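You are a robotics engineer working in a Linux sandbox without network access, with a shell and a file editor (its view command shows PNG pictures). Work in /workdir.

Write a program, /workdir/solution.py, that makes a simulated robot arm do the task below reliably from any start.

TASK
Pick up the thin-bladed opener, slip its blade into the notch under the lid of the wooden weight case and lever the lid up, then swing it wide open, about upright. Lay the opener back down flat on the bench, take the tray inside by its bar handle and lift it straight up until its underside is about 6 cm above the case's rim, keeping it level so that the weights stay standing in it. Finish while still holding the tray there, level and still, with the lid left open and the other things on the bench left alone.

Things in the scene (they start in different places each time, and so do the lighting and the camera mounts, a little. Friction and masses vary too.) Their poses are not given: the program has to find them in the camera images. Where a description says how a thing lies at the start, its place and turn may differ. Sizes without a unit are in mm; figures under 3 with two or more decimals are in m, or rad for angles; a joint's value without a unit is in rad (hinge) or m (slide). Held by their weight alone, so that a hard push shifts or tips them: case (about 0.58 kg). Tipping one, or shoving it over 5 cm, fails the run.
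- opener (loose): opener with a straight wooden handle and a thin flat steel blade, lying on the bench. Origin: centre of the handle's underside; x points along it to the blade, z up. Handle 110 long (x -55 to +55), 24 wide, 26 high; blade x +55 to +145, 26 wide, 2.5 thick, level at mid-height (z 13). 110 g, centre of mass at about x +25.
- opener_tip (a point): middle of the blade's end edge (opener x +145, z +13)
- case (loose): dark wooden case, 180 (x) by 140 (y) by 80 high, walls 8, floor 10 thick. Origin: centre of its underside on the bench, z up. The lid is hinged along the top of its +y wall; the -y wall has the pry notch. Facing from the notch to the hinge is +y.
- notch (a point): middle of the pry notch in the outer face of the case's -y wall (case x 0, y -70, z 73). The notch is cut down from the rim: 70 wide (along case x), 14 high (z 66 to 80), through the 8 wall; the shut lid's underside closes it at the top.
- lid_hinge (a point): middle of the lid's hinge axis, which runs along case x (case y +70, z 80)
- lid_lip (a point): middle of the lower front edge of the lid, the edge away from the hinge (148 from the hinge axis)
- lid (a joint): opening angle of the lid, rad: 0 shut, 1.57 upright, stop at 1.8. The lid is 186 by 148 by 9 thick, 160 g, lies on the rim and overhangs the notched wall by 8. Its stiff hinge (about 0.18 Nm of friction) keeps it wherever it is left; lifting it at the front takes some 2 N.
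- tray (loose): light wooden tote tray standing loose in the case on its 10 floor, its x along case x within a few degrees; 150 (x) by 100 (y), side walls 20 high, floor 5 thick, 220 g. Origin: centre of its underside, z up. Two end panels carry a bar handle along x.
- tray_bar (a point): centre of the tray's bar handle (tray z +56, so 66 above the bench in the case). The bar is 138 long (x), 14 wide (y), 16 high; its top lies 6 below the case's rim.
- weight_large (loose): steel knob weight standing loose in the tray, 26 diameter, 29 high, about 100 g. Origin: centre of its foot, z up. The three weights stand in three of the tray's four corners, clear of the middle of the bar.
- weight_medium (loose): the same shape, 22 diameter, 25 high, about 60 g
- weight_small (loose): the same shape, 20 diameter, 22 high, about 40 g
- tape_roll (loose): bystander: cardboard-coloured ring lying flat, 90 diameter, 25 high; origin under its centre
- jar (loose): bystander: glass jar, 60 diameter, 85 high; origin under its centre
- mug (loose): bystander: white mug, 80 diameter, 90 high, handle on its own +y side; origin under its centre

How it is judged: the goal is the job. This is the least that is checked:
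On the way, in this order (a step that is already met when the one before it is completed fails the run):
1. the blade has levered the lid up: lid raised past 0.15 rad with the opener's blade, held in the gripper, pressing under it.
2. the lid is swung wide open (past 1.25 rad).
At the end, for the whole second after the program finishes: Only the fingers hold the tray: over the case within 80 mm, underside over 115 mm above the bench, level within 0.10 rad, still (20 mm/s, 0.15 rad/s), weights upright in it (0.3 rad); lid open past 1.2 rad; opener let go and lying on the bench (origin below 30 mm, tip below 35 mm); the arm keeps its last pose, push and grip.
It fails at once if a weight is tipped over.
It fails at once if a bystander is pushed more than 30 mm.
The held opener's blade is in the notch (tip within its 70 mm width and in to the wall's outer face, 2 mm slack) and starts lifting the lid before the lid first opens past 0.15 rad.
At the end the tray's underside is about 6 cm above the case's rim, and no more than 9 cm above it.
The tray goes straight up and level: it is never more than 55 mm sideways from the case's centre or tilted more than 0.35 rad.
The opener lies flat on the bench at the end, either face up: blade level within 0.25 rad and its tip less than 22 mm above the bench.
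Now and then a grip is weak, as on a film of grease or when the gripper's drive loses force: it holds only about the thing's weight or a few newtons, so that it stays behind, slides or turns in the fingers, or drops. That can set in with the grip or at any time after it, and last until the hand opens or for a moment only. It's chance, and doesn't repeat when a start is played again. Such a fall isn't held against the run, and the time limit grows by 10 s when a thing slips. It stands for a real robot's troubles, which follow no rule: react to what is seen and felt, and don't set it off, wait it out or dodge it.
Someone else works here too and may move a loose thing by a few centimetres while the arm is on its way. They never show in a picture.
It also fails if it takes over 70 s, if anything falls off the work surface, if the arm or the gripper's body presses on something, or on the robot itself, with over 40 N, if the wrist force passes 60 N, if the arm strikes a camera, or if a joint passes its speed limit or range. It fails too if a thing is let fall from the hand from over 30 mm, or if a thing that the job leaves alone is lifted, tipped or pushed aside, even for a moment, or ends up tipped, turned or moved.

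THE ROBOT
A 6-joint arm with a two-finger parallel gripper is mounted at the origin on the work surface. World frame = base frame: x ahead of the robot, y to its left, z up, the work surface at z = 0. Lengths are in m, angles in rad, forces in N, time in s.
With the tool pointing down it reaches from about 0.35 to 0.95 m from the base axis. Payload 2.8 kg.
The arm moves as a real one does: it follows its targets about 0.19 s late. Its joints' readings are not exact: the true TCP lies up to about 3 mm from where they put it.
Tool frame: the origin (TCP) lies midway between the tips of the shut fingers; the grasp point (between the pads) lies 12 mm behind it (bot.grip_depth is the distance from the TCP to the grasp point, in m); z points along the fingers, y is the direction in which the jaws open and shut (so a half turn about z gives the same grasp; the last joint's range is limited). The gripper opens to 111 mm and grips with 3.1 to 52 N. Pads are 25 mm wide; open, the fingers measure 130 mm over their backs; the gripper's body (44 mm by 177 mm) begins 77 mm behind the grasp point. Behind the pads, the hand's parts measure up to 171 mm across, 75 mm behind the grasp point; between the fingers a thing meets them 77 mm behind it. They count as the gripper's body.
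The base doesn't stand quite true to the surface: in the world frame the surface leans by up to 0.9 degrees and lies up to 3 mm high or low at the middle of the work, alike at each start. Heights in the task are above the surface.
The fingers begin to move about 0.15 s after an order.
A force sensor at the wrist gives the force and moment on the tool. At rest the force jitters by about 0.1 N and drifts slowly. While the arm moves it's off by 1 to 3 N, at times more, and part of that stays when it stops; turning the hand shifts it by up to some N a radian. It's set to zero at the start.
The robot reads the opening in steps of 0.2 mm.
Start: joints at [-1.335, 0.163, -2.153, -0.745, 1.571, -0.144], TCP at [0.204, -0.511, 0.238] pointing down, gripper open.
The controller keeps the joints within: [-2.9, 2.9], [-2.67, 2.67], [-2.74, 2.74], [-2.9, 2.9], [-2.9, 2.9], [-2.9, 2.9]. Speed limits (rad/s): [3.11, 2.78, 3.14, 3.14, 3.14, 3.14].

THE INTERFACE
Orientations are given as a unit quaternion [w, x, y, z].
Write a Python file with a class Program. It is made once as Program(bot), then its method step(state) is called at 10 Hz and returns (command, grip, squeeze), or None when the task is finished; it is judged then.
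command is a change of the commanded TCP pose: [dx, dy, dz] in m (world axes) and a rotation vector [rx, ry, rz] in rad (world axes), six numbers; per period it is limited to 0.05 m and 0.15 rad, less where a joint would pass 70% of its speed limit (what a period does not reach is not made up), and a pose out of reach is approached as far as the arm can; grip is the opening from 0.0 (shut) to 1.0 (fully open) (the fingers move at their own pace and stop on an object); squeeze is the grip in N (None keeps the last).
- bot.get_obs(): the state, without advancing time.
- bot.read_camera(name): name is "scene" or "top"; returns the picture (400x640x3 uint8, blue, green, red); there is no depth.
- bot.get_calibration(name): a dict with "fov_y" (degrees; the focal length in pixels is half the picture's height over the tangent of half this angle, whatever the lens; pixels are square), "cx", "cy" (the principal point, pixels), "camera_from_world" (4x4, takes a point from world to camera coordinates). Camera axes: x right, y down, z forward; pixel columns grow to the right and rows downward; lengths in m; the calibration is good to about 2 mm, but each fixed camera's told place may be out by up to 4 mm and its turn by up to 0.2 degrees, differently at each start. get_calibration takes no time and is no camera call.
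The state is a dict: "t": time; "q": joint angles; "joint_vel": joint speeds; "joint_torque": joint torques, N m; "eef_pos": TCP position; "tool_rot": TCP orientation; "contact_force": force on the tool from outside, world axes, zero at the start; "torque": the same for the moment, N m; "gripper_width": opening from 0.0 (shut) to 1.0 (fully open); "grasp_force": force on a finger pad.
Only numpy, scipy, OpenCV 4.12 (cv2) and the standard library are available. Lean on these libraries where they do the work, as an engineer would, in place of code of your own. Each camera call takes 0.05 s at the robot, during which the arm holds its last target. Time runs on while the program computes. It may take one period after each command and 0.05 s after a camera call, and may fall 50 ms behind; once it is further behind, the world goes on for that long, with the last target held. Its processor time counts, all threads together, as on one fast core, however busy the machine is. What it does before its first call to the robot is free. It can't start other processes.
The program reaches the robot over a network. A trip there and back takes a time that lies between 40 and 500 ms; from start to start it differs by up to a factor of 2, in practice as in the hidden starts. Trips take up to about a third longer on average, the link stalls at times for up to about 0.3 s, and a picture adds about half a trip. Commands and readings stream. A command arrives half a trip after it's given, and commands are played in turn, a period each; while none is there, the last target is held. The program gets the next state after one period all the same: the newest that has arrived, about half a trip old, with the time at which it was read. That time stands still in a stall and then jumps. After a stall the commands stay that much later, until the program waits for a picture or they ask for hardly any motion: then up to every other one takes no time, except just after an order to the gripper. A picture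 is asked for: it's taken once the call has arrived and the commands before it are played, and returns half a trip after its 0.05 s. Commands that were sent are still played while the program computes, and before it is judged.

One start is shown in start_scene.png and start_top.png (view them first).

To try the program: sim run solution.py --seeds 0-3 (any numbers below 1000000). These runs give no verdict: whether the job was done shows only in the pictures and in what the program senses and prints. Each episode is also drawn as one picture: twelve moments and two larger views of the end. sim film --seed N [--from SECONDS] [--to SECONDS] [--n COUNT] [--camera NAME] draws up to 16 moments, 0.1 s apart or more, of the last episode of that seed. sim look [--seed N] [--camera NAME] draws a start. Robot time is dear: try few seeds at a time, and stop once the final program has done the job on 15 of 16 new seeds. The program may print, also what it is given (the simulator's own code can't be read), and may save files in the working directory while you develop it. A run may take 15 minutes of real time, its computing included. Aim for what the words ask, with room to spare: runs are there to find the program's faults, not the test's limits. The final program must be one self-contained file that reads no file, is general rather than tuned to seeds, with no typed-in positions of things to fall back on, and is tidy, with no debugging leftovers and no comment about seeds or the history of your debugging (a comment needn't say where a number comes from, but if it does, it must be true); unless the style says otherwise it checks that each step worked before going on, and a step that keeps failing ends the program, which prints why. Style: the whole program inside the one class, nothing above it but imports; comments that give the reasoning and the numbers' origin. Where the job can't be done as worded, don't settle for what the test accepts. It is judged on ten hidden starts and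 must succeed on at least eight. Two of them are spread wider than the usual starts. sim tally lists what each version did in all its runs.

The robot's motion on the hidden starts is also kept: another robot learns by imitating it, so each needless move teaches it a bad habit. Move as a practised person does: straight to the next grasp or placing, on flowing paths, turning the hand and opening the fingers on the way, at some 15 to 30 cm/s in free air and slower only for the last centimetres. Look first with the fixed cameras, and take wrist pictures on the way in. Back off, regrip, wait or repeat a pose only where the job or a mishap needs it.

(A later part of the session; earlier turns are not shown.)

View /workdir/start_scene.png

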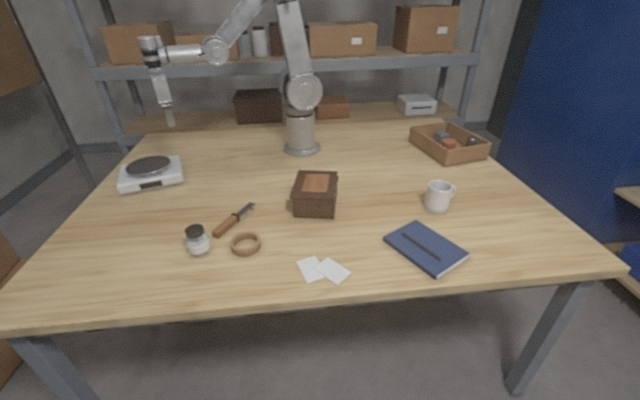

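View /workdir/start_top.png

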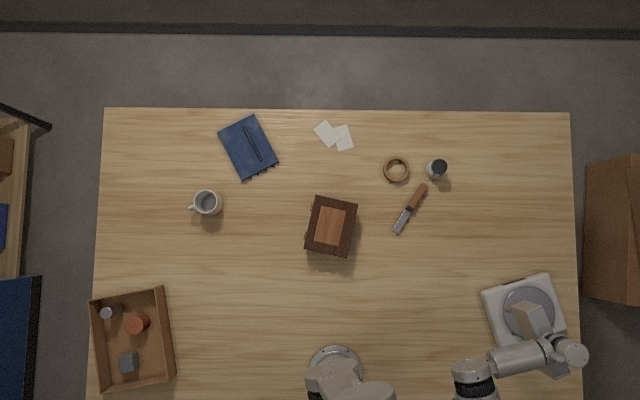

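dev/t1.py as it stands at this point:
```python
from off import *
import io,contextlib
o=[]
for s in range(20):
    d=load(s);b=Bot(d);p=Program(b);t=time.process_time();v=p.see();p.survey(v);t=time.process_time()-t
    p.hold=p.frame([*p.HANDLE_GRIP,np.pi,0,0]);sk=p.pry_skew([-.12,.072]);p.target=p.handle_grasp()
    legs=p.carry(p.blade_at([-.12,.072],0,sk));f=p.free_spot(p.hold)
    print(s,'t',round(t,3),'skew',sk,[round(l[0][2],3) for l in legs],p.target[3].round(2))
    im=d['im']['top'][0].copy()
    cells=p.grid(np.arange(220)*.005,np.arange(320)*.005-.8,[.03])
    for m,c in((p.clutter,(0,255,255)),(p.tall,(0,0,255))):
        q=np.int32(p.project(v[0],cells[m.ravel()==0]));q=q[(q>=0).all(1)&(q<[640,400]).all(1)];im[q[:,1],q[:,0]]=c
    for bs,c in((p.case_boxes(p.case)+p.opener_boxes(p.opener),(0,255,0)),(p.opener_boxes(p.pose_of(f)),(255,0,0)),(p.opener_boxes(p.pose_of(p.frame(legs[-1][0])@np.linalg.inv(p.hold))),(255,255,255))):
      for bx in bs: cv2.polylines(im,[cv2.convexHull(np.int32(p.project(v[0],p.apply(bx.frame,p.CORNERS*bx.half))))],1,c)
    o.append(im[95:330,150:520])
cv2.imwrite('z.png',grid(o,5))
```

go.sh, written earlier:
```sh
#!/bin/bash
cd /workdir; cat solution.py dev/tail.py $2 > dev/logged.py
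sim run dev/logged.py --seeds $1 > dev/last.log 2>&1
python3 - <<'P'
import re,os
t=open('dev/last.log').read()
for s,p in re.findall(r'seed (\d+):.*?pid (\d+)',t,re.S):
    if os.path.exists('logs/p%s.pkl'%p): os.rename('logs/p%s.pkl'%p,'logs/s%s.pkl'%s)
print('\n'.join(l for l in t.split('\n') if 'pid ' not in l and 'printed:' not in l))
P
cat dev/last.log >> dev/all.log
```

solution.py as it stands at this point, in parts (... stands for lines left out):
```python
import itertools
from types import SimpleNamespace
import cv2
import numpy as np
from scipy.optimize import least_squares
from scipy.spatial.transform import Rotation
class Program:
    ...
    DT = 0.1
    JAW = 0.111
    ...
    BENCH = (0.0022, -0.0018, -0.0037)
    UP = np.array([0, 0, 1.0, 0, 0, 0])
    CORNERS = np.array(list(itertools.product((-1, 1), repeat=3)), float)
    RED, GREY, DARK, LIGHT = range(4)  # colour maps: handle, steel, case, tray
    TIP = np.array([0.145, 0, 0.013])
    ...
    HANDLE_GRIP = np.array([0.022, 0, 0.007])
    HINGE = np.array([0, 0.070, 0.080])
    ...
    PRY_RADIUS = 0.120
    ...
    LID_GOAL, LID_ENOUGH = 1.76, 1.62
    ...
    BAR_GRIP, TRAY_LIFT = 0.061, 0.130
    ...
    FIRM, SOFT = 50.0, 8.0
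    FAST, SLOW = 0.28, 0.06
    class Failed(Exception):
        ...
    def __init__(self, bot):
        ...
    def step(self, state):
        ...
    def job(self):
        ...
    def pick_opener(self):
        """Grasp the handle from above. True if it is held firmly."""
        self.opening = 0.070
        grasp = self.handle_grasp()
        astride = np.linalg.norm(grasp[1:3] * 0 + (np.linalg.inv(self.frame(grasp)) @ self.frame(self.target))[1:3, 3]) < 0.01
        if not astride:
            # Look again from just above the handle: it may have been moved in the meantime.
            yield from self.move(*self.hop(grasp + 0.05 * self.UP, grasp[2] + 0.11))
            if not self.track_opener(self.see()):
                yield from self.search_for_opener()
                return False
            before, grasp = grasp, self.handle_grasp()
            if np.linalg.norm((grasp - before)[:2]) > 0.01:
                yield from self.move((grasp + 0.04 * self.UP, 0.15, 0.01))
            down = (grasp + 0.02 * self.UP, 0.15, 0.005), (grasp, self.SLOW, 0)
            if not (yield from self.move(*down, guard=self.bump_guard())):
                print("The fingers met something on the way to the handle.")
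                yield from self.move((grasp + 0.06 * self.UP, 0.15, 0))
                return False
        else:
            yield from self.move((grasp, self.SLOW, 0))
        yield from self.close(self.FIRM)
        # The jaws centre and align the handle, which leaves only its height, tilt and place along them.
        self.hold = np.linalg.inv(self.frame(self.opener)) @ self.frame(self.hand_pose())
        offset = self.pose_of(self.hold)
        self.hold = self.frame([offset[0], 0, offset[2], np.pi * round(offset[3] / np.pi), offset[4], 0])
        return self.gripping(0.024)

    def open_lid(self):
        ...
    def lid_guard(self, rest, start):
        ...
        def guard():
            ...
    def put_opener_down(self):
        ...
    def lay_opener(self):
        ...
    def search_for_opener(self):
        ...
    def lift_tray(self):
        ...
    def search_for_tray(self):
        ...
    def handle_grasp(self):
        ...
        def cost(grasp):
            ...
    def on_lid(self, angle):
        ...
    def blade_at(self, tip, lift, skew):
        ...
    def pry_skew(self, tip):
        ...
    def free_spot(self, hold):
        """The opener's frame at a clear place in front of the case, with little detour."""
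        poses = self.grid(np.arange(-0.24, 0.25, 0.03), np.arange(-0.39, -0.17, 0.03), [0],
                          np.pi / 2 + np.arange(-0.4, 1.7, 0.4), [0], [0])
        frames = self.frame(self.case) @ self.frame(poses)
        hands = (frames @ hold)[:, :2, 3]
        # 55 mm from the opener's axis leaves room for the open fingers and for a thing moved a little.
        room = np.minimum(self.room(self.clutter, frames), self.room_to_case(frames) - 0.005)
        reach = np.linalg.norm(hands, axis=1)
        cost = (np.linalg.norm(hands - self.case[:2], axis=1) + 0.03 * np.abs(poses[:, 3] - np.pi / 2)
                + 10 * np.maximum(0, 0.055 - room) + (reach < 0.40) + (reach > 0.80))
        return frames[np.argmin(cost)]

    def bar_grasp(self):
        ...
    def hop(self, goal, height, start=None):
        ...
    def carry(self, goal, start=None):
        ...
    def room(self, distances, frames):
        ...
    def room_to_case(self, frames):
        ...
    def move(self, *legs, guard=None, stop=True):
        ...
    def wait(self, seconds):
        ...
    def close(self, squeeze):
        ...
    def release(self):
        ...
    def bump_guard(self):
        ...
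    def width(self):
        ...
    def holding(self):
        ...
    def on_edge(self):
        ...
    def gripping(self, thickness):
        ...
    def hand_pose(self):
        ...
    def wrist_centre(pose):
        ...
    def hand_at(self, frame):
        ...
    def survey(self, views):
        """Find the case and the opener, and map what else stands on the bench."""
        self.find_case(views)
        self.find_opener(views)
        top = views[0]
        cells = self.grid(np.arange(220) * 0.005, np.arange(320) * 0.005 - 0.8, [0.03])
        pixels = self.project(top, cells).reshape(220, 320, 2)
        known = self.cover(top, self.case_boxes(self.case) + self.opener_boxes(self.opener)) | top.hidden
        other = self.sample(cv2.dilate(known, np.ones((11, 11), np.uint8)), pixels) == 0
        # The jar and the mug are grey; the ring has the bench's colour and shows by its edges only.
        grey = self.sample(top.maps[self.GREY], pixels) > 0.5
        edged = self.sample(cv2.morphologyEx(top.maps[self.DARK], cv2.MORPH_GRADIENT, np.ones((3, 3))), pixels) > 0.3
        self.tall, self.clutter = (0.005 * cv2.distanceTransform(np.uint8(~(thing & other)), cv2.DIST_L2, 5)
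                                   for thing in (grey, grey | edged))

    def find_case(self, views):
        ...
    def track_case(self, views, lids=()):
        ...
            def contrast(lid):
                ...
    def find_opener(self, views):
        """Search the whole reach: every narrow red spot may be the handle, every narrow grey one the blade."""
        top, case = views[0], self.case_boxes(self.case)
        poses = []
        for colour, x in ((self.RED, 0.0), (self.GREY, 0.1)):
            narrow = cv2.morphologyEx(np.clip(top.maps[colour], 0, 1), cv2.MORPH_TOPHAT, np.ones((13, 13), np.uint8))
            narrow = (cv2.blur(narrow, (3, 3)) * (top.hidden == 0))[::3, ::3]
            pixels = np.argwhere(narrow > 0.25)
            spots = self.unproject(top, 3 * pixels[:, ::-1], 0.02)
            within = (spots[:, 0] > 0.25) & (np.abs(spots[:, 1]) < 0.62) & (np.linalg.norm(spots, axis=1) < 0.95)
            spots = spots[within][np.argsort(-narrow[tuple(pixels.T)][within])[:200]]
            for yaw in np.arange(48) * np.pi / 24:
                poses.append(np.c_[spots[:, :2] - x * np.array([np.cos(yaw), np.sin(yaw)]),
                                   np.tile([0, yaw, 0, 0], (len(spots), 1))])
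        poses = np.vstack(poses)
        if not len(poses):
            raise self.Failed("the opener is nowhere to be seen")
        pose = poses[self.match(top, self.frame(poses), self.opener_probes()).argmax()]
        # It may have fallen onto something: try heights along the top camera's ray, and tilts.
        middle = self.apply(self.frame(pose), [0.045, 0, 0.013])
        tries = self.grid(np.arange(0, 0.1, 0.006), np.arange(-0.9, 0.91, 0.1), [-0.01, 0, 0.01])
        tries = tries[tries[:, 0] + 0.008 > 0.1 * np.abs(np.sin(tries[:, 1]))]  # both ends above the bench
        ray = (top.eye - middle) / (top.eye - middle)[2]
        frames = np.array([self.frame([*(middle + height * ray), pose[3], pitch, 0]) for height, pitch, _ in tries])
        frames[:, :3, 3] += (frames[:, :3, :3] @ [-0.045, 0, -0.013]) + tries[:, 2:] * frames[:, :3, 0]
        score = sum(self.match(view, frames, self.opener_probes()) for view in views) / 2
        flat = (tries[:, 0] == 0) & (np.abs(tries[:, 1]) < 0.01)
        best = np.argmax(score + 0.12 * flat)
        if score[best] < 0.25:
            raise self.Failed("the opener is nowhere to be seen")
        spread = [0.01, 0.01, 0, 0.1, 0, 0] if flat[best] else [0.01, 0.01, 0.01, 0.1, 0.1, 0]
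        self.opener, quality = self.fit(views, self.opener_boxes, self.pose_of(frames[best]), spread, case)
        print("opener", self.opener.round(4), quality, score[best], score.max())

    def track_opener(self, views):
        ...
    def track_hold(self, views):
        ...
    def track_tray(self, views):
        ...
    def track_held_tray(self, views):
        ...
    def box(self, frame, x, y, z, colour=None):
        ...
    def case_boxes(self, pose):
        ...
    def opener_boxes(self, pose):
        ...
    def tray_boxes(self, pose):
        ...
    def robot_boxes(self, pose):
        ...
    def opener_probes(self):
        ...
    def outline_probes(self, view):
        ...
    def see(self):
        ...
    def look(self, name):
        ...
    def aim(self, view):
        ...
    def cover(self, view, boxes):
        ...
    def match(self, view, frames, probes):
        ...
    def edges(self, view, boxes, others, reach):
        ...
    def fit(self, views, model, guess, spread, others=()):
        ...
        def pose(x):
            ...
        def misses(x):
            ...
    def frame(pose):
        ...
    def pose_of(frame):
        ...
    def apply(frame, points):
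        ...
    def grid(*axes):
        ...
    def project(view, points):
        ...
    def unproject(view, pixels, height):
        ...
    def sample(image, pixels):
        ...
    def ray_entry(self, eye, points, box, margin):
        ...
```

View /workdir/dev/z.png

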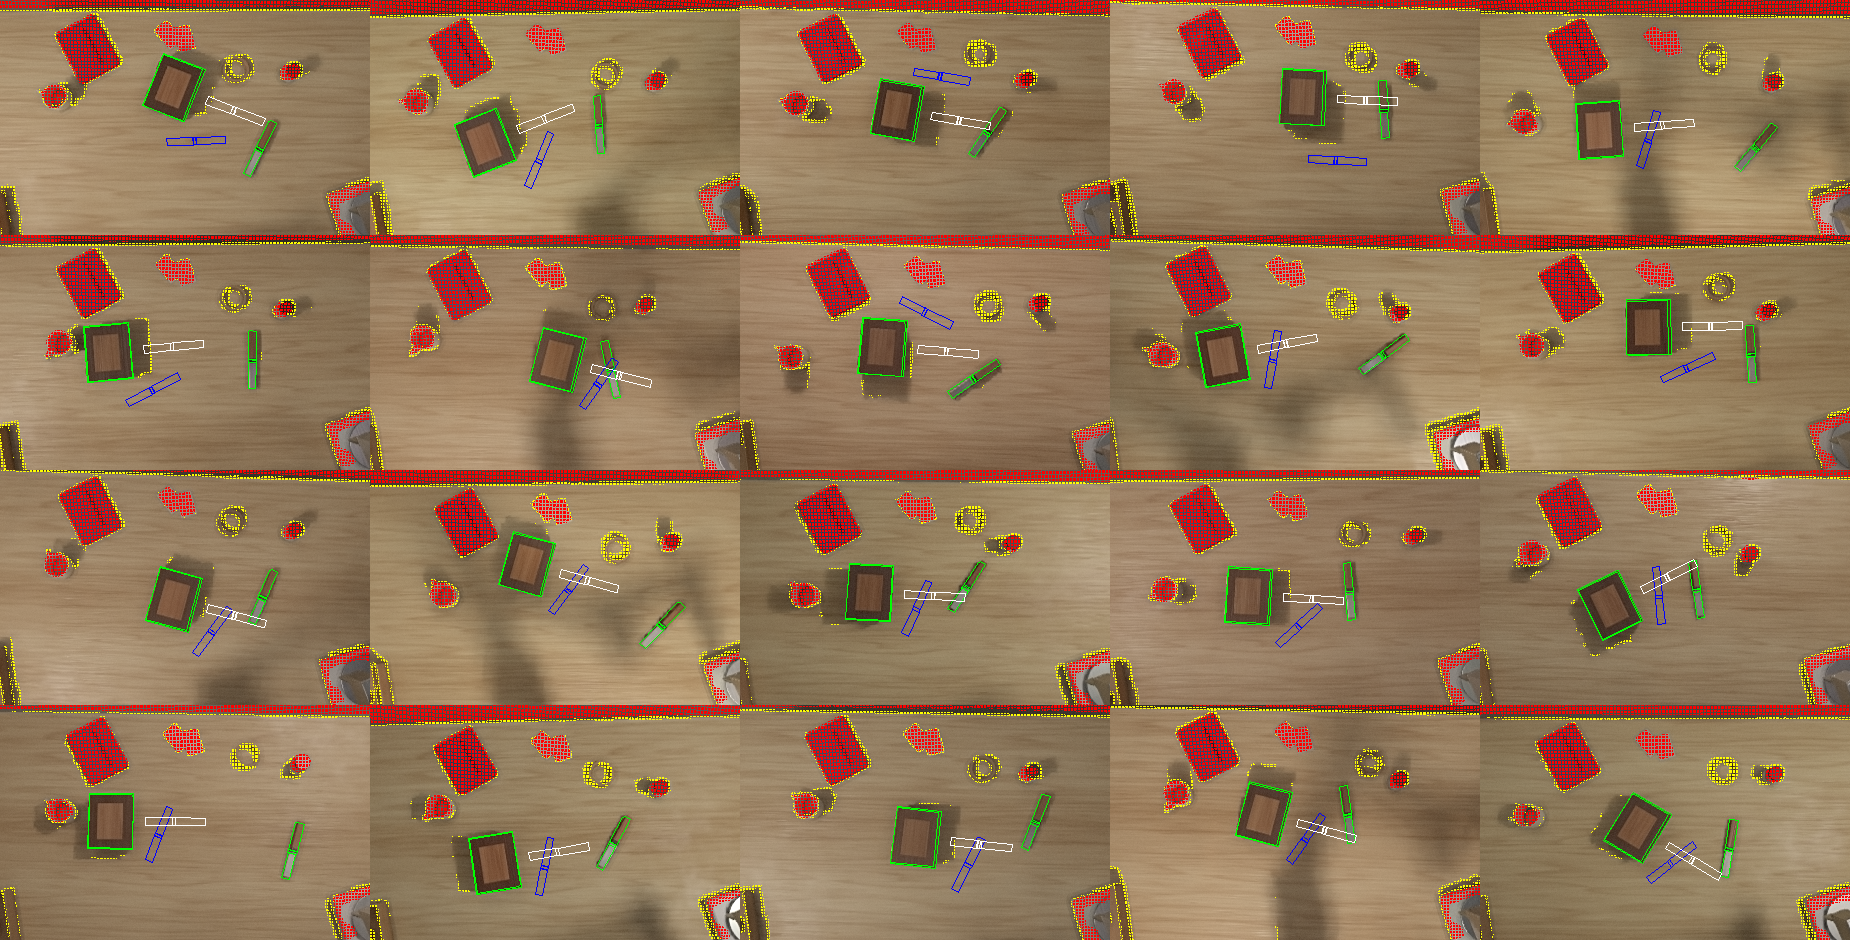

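```bash
cd /workdir; python3 - <<'E'
s=open('solution.py').read()
def rep(a,b):
    global s
    assert s.count(a)==1,a
    s=s.replace(a,b)
rep('''the ring has the bench's colour and shows by its edges only.''','''the ring has nearly the bench's colour, but unlike a
        # shadow it makes narrow dark or red lines.''')
rep('''        edged = self.sample(cv2.morphologyEx(top.maps[self.DARK], cv2.MORPH_GRADIENT, np.ones((3, 3))), pixels) > 0.3
''','''        lines = cv2.morphologyEx(top.maps[self.DARK] + 0.5 * top.maps[self.RED], cv2.MORPH_TOPHAT, np.ones((7, 7)))
''')
rep("(grey, grey | edged))","(grey, grey | (self.sample(lines, pixels) > 0.33)))")
rep("np.arange(-0.24, 0.25, 0.03), np.arange(-0.39, -0.17, 0.03)","np.arange(-0.21, 0.1, 0.03), np.arange(-0.39, -0.22, 0.03)")
rep("0.03 * np.abs(poses[:, 3] - np.pi / 2)","0.02 * np.abs(poses[:, 3] - 2.3)")
rep("np.array([self.frame([*(middle + height * ray), pose[3], pitch, 0]) for height, pitch, _ in tries])","self.frame([[*(middle + height * ray), pose[3], pitch, 0] for height, pitch, _ in tries])")
rep("""np.linalg.norm(grasp[1:3] * 0 + (np.linalg.inv(self.frame(grasp)) @ self.frame(self.target))[1:3, 3]) < 0.01""","""np.linalg.norm(self.apply(np.linalg.inv(self.frame(grasp)), self.target[:3])[1:]) < 0.012""")
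open('solution.py','w').write(s)
E
cd dev; python3 t1.py >/dev/null; ./go.sh 0,1,6,13
```

View /workdir/dev/z.png

```text
seed 0: ran (22.4 s, 0.31 s of it while the program computed)
  peaks (forces smoothed over 0.04 s; joint_speed as a share of its limit): {'wrist_N': 9.51, 'joint_speed': 0.42}
    case [ 0.6383  0.0219  0.     -0.3765  0.      0.      0.    ] 0.8581508
    opener [ 0.4703 -0.2954 -0.      2.6676 -0.      0.    ] 0.73630714 0.7767116088652983 0.7767116088652983
    track opener [-0.0038 -0.0006  0.      0.0027  0.      0.    ] 0.7177602 0.39264747872948647
    case [ 0.6346  0.0222  0.     -0.3817  0.      0.      0.    ] 0.8965839
    hold [-0.  0.  0.  0.  0.  0.] [0.0036 0.0019 0.0008 0.     0.0642 0.    ] 0.45910245 0.3889356041327119
    case [ 0.6348  0.0219  0.     -0.3836  0.      0.      1.7408] 0.9237738
    hold [-0.006  0.     0.     0.     0.     0.   ] [ 0.0018 -0.0006  0.0011  0.      0.0374  0.    ] 0.500039 0.38025126978755
    track opener [-0.0016  0.0024  0.     -0.0253  0.      0.    ] 0.67128265 0.39916966389864683
    case [ 0.6349  0.0219  0.     -0.3758  0.      0.      1.7554] 0.8993749
    tray [0.0082 0.0012 0.01   0.009  0.     0.    ] 0.8259423
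    case [ 0.6349  0.0217  0.     -0.3754  0.      0.      1.7568] 0.9389385
    The tray has slipped out of the fingers.
    case [ 0.6357  0.0214  0.     -0.3789  0.      0.      1.753 ] 0.8299169
    held tray [(array([-0.006,  0.002, -0.004,  0.   , -0.059,  0.   ]), 0.35), (array([-0.   ,  0.003, -0.   ,  0.   , -0.071,  0.   ]), 0.27), (array([0.   , 0.004, 0.007, 0.   , 0.192, 0.   ]), 0.31)]
    Done: the lid is open, the opener lies on the bench and the tray is held up.
seed 1: ran (38.95 s, 0.49 s of it while the program computed)
  peaks (forces smoothed over 0.04 s; joint_speed as a share of its limit): {'wrist_N': 10.8, 'joint_speed': 0.42}
    case [0.4543 0.2339 0.     0.3568 0.     0.     0.    ] 0.73471236
    opener [ 0.5577 -0.1615 -0.      3.175   0.      0.    ] 0.7676367 0.7942440663464367 0.8187886355444789
    track opener [-0.0022  0.0001  0.     -0.0063  0.      0.    ] 0.71509796 0.4210025779902935
    case [0.457  0.2295 0.     0.3539 0.     0.     0.    ] 0.89198864
    hold [0.006 0.    0.    0.    0.    0.   ] [ 0.0074 -0.0001  0.002   0.      0.0368  0.    ] 0.6176872 0.4429938141256571
    case [0.4577 0.2282 0.     0.3654 0.     0.     1.6833] 0.97541374
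    hold [-0.006  0.     0.     0.     0.     0.   ] [ 0.0088 -0.0008  0.0016  0.      0.0118  0.    ] 0.67553484 0.5211540404707193
    track opener [-0.0029  0.0059  0.      0.0151  0.      0.    ] 0.9033044 0.34844809398055077
    case [0.4578 0.2278 0.     0.3646 0.     0.     1.7202] 0.8375295
    tray [-0.0025  0.0032  0.01   -0.0169  0.      0.    ] 0.88035035
    case [0.4578 0.2279 0.     0.366  0.     0.     1.7186] 0.9824513
    case [0.4589 0.2288 0.     0.3728 0.     0.     1.6687] 0.833194
    held tray [(array([-0.007,  0.002, -0.01 ,  0.   , -0.133,  0.   ]), 0.58), (array([-0.011,  0.004, -0.018,  0.   , -0.235,  0.   ]), 0.57), (array([ 0.013, -0.001,  0.017,  0.   ,  0.314,  0.   ]), 0.58)]
    The tray is not held firmly and level; setting it down to grip again.
    case [0.4589 0.2288 0.     0.3727 0.     0.     1.6812] 0.83552206
    held tray [(array([-0.007,  0.001, -0.01 ,  0.   , -0.134,  0.   ]), 0.54), (array([-0.011,  0.003, -0.017,  0.   , -0.223,  0.   ]), 0.53), (array([ 0.011, -0.002,  0.015,  0.   ,  0.283,  0.   ]), 0.52)]
    The tray is not held firmly and level; setting it down to grip again.
    case [0.4591 0.2288 0.     0.3727 0.     0.     1.6822] 0.8339898
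    held tray [(array([-0.007,  0.001, -0.01 ,  0.   , -0.133,  0.   ]), 0.56), (array([-0.011,  0.003, -0.017,  0.   , -0.219,  0.   ]), 0.49), (array([-0.   , -0.   ,  0.001,  0.   ,  0.019,  0.   ]), 0.51)]
    The tray is not held firmly and level; setting it down to grip again.
    case [0.4593 0.2286 0.     0.3702 0.     0.     1.6824] 0.83472645
    held tray [(array([-0.007,  0.001, -0.01 ,  0.   , -0.132,  0.   ]), 0.6), (array([-0.011,  0.003, -0.017,  0.   , -0.223,  0.   ]), 0.56), (array([-0.001, -0.   ,  0.   ,  0.   ,  0.019,  0.   ]), 0.51)]
    The tray is not held firmly and level; setting it down to grip again.
    Stopped: the tray did not stay level in the fingers in four tries
seed 6: ran (20.32 s, 0.33 s of it while the program computed)
  peaks (forces smoothed over 0.04 s; joint_speed as a share of its limit): {'wrist_N': 6.84, 'joint_speed': 0.36}
    case [ 0.5177 -0.0267  0.     -0.2387  0.      0.      0.    ] 0.61095107
    opener [ 0.5333 -0.2058 -0.     -2.926   0.      0.    ] 0.4936192 0.6259299995144829 0.6259299995144829
    track opener [0.0018 0.001  0.     0.0015 0.     0.    ] 0.4215983 0.3751008054241538
    case [ 0.5189 -0.0257  0.     -0.2389  0.      0.      0.    ] 0.57755977
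    hold [-0.  0.  0.  0.  0.  0.] [ 0.0056 -0.0018  0.005   0.      0.0296  0.    ] 0.4790257 0.42954406328499317
    case [ 0.5196 -0.0257  0.     -0.2316  0.      0.      1.6586] 0.78364366
    hold [-0.012  0.     0.     0.     0.     0.   ] [-0.0013  0.0009  0.0041  0.      0.0305  0.    ] 0.5374865 0.4563822075724602
    track opener [ 0.002  -0.001   0.     -0.0067  0.      0.    ] 0.58129156 0.4733548779040575
    case [ 0.5206 -0.0256  0.     -0.2392  0.      0.      1.68  ] 0.72281414
    tray [ 0.0019 -0.0004  0.01   -0.0146  0.      0.    ] 0.85265166
    case [ 0.5198 -0.0261  0.     -0.2333  0.      0.      1.6869] 0.74347556
    case [ 0.5195 -0.0258  0.     -0.2313  0.      0.      1.6803] 0.71950626
    held tray [(array([-0.   , -0.001, -0.005,  0.   ,  0.03 ,  0.   ]), 0.4), (array([-0.001, -0.001, -0.006,  0.   , -0.015,  0.   ]), 0.41), (array([ 0.   , -0.   , -0.003,  0.   ,  0.051,  0.   ]), 0.41)]
    Done: the lid is open, the opener lies on the bench and the tray is held up.
seed 13: ran (39.48 s, 0.44 s of it while the program computed)
  peaks (forces smoothed over 0.04 s; joint_speed as a share of its limit): {'wrist_N': 17.43, 'joint_speed': 0.41}; upsets: ['opener was moved 32 mm at 1.9 s']
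    case [ 0.5055  0.1531  0.     -0.0611  0.      0.      0.    ] 0.6768103
    opener [ 0.5641 -0.196  -0.      3.1949  0.      0.    ] 0.46154314 0.5874516194453463 0.5915479704272002
    track opener [-0.0181 -0.0283  0.      0.0154  0.      0.    ] 0.385881 0.32077597035095096
    case [ 0.5051  0.1529  0.     -0.059   0.      0.      0.    ] 0.7409125
    hold [-0.  0.  0.  0.  0.  0.] [-0.003  -0.0027  0.0001  0.      0.0053  0.    ] 0.543947 0.3560757413506508
    case [ 0.5049  0.1535  0.     -0.0602  0.      0.      1.7275] 0.8852182
    hold [-0.  0.  0.  0.  0.  0.] [ 0.0052 -0.0019  0.0034  0.      0.026   0.    ] 0.49150193 0.3759193392470479
    track opener [ 0.0036  0.0006  0.     -0.016   0.      0.    ] 0.6724456 0.3799949735403061
    case [ 0.5049  0.1528  0.     -0.0589  0.      0.      1.7401] 0.79838854
    tray [-0.0009  0.0046  0.01   -0.0312  0.      0.    ] 0.73960173
    case [ 0.5051  0.1529  0.     -0.0572  0.      0.      1.7392] 0.9201782
    case [ 0.5054  0.1531  0.     -0.0549  0.      0.      1.7437] 0.8204415
    held tray [(array([0.   , 0.003, 0.005, 0.   , 0.052, 0.   ]), 0.51), (array([-0.008,  0.003, -0.009,  0.   , -0.176,  0.   ]), 0.61), (array([0.   , 0.003, 0.008, 0.   , 0.148, 0.   ]), 0.49)]
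    The tray is not held firmly and level; setting it down to grip again.
    case [ 0.5037  0.1523  0.     -0.0632  0.      0.      1.7451] 0.89689606
    held tray [(array([-0.   , -0.006,  0.015,  0.   , -0.155,  0.   ]), 0.4), (array([-0.   , -0.008,  0.001,  0.   , -0.399,  0.   ]), 0.35), (array([-0.   ,  0.005, -0.018,  0.   ,  0.116,  0.   ]), 0.21)]
    The tray is not held firmly and level; setting it down to grip again.
    case [ 0.5039  0.1522  0.     -0.0626  0.      0.      1.745 ] 0.8930223
    held tray [(array([-0.   , -0.006,  0.012,  0.   , -0.206,  0.   ]), 0.39), (array([ 0.   , -0.009, -0.001,  0.   , -0.39 ,  0.   ]), 0.39), (array([-0.   , -0.001, -0.015,  0.   ,  0.309,  0.   ]), 0.16)]
    The tray is not held firmly and level; setting it down to grip again.
    case [ 0.5037  0.1523  0.     -0.0631  0.      0.      1.7446] 0.8903052
    held tray [(array([-0.   , -0.005,  0.01 ,  0.   , -0.19 ,  0.   ]), 0.39), (array([ 0.   , -0.008, -0.001,  0.   , -0.383,  0.   ]), 0.37), (array([-0.   , -0.002, -0.011,  0.   ,  0.344,  0.   ]), 0.17)]
    The tray is not held firmly and level; setting it down to grip again.
    Stopped: the tray did not stay level in the fingers in four tries
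seed 0 drawn, picture: /workdir/pics/film_29_0.png
seed 1 drawn, picture: /workdir/pics/film_29_1.png
seed 6 drawn, picture: /workdir/pics/film_29_6.png
seed 13 drawn, picture: /workdir/pics/film_29_13.png
4 run
```

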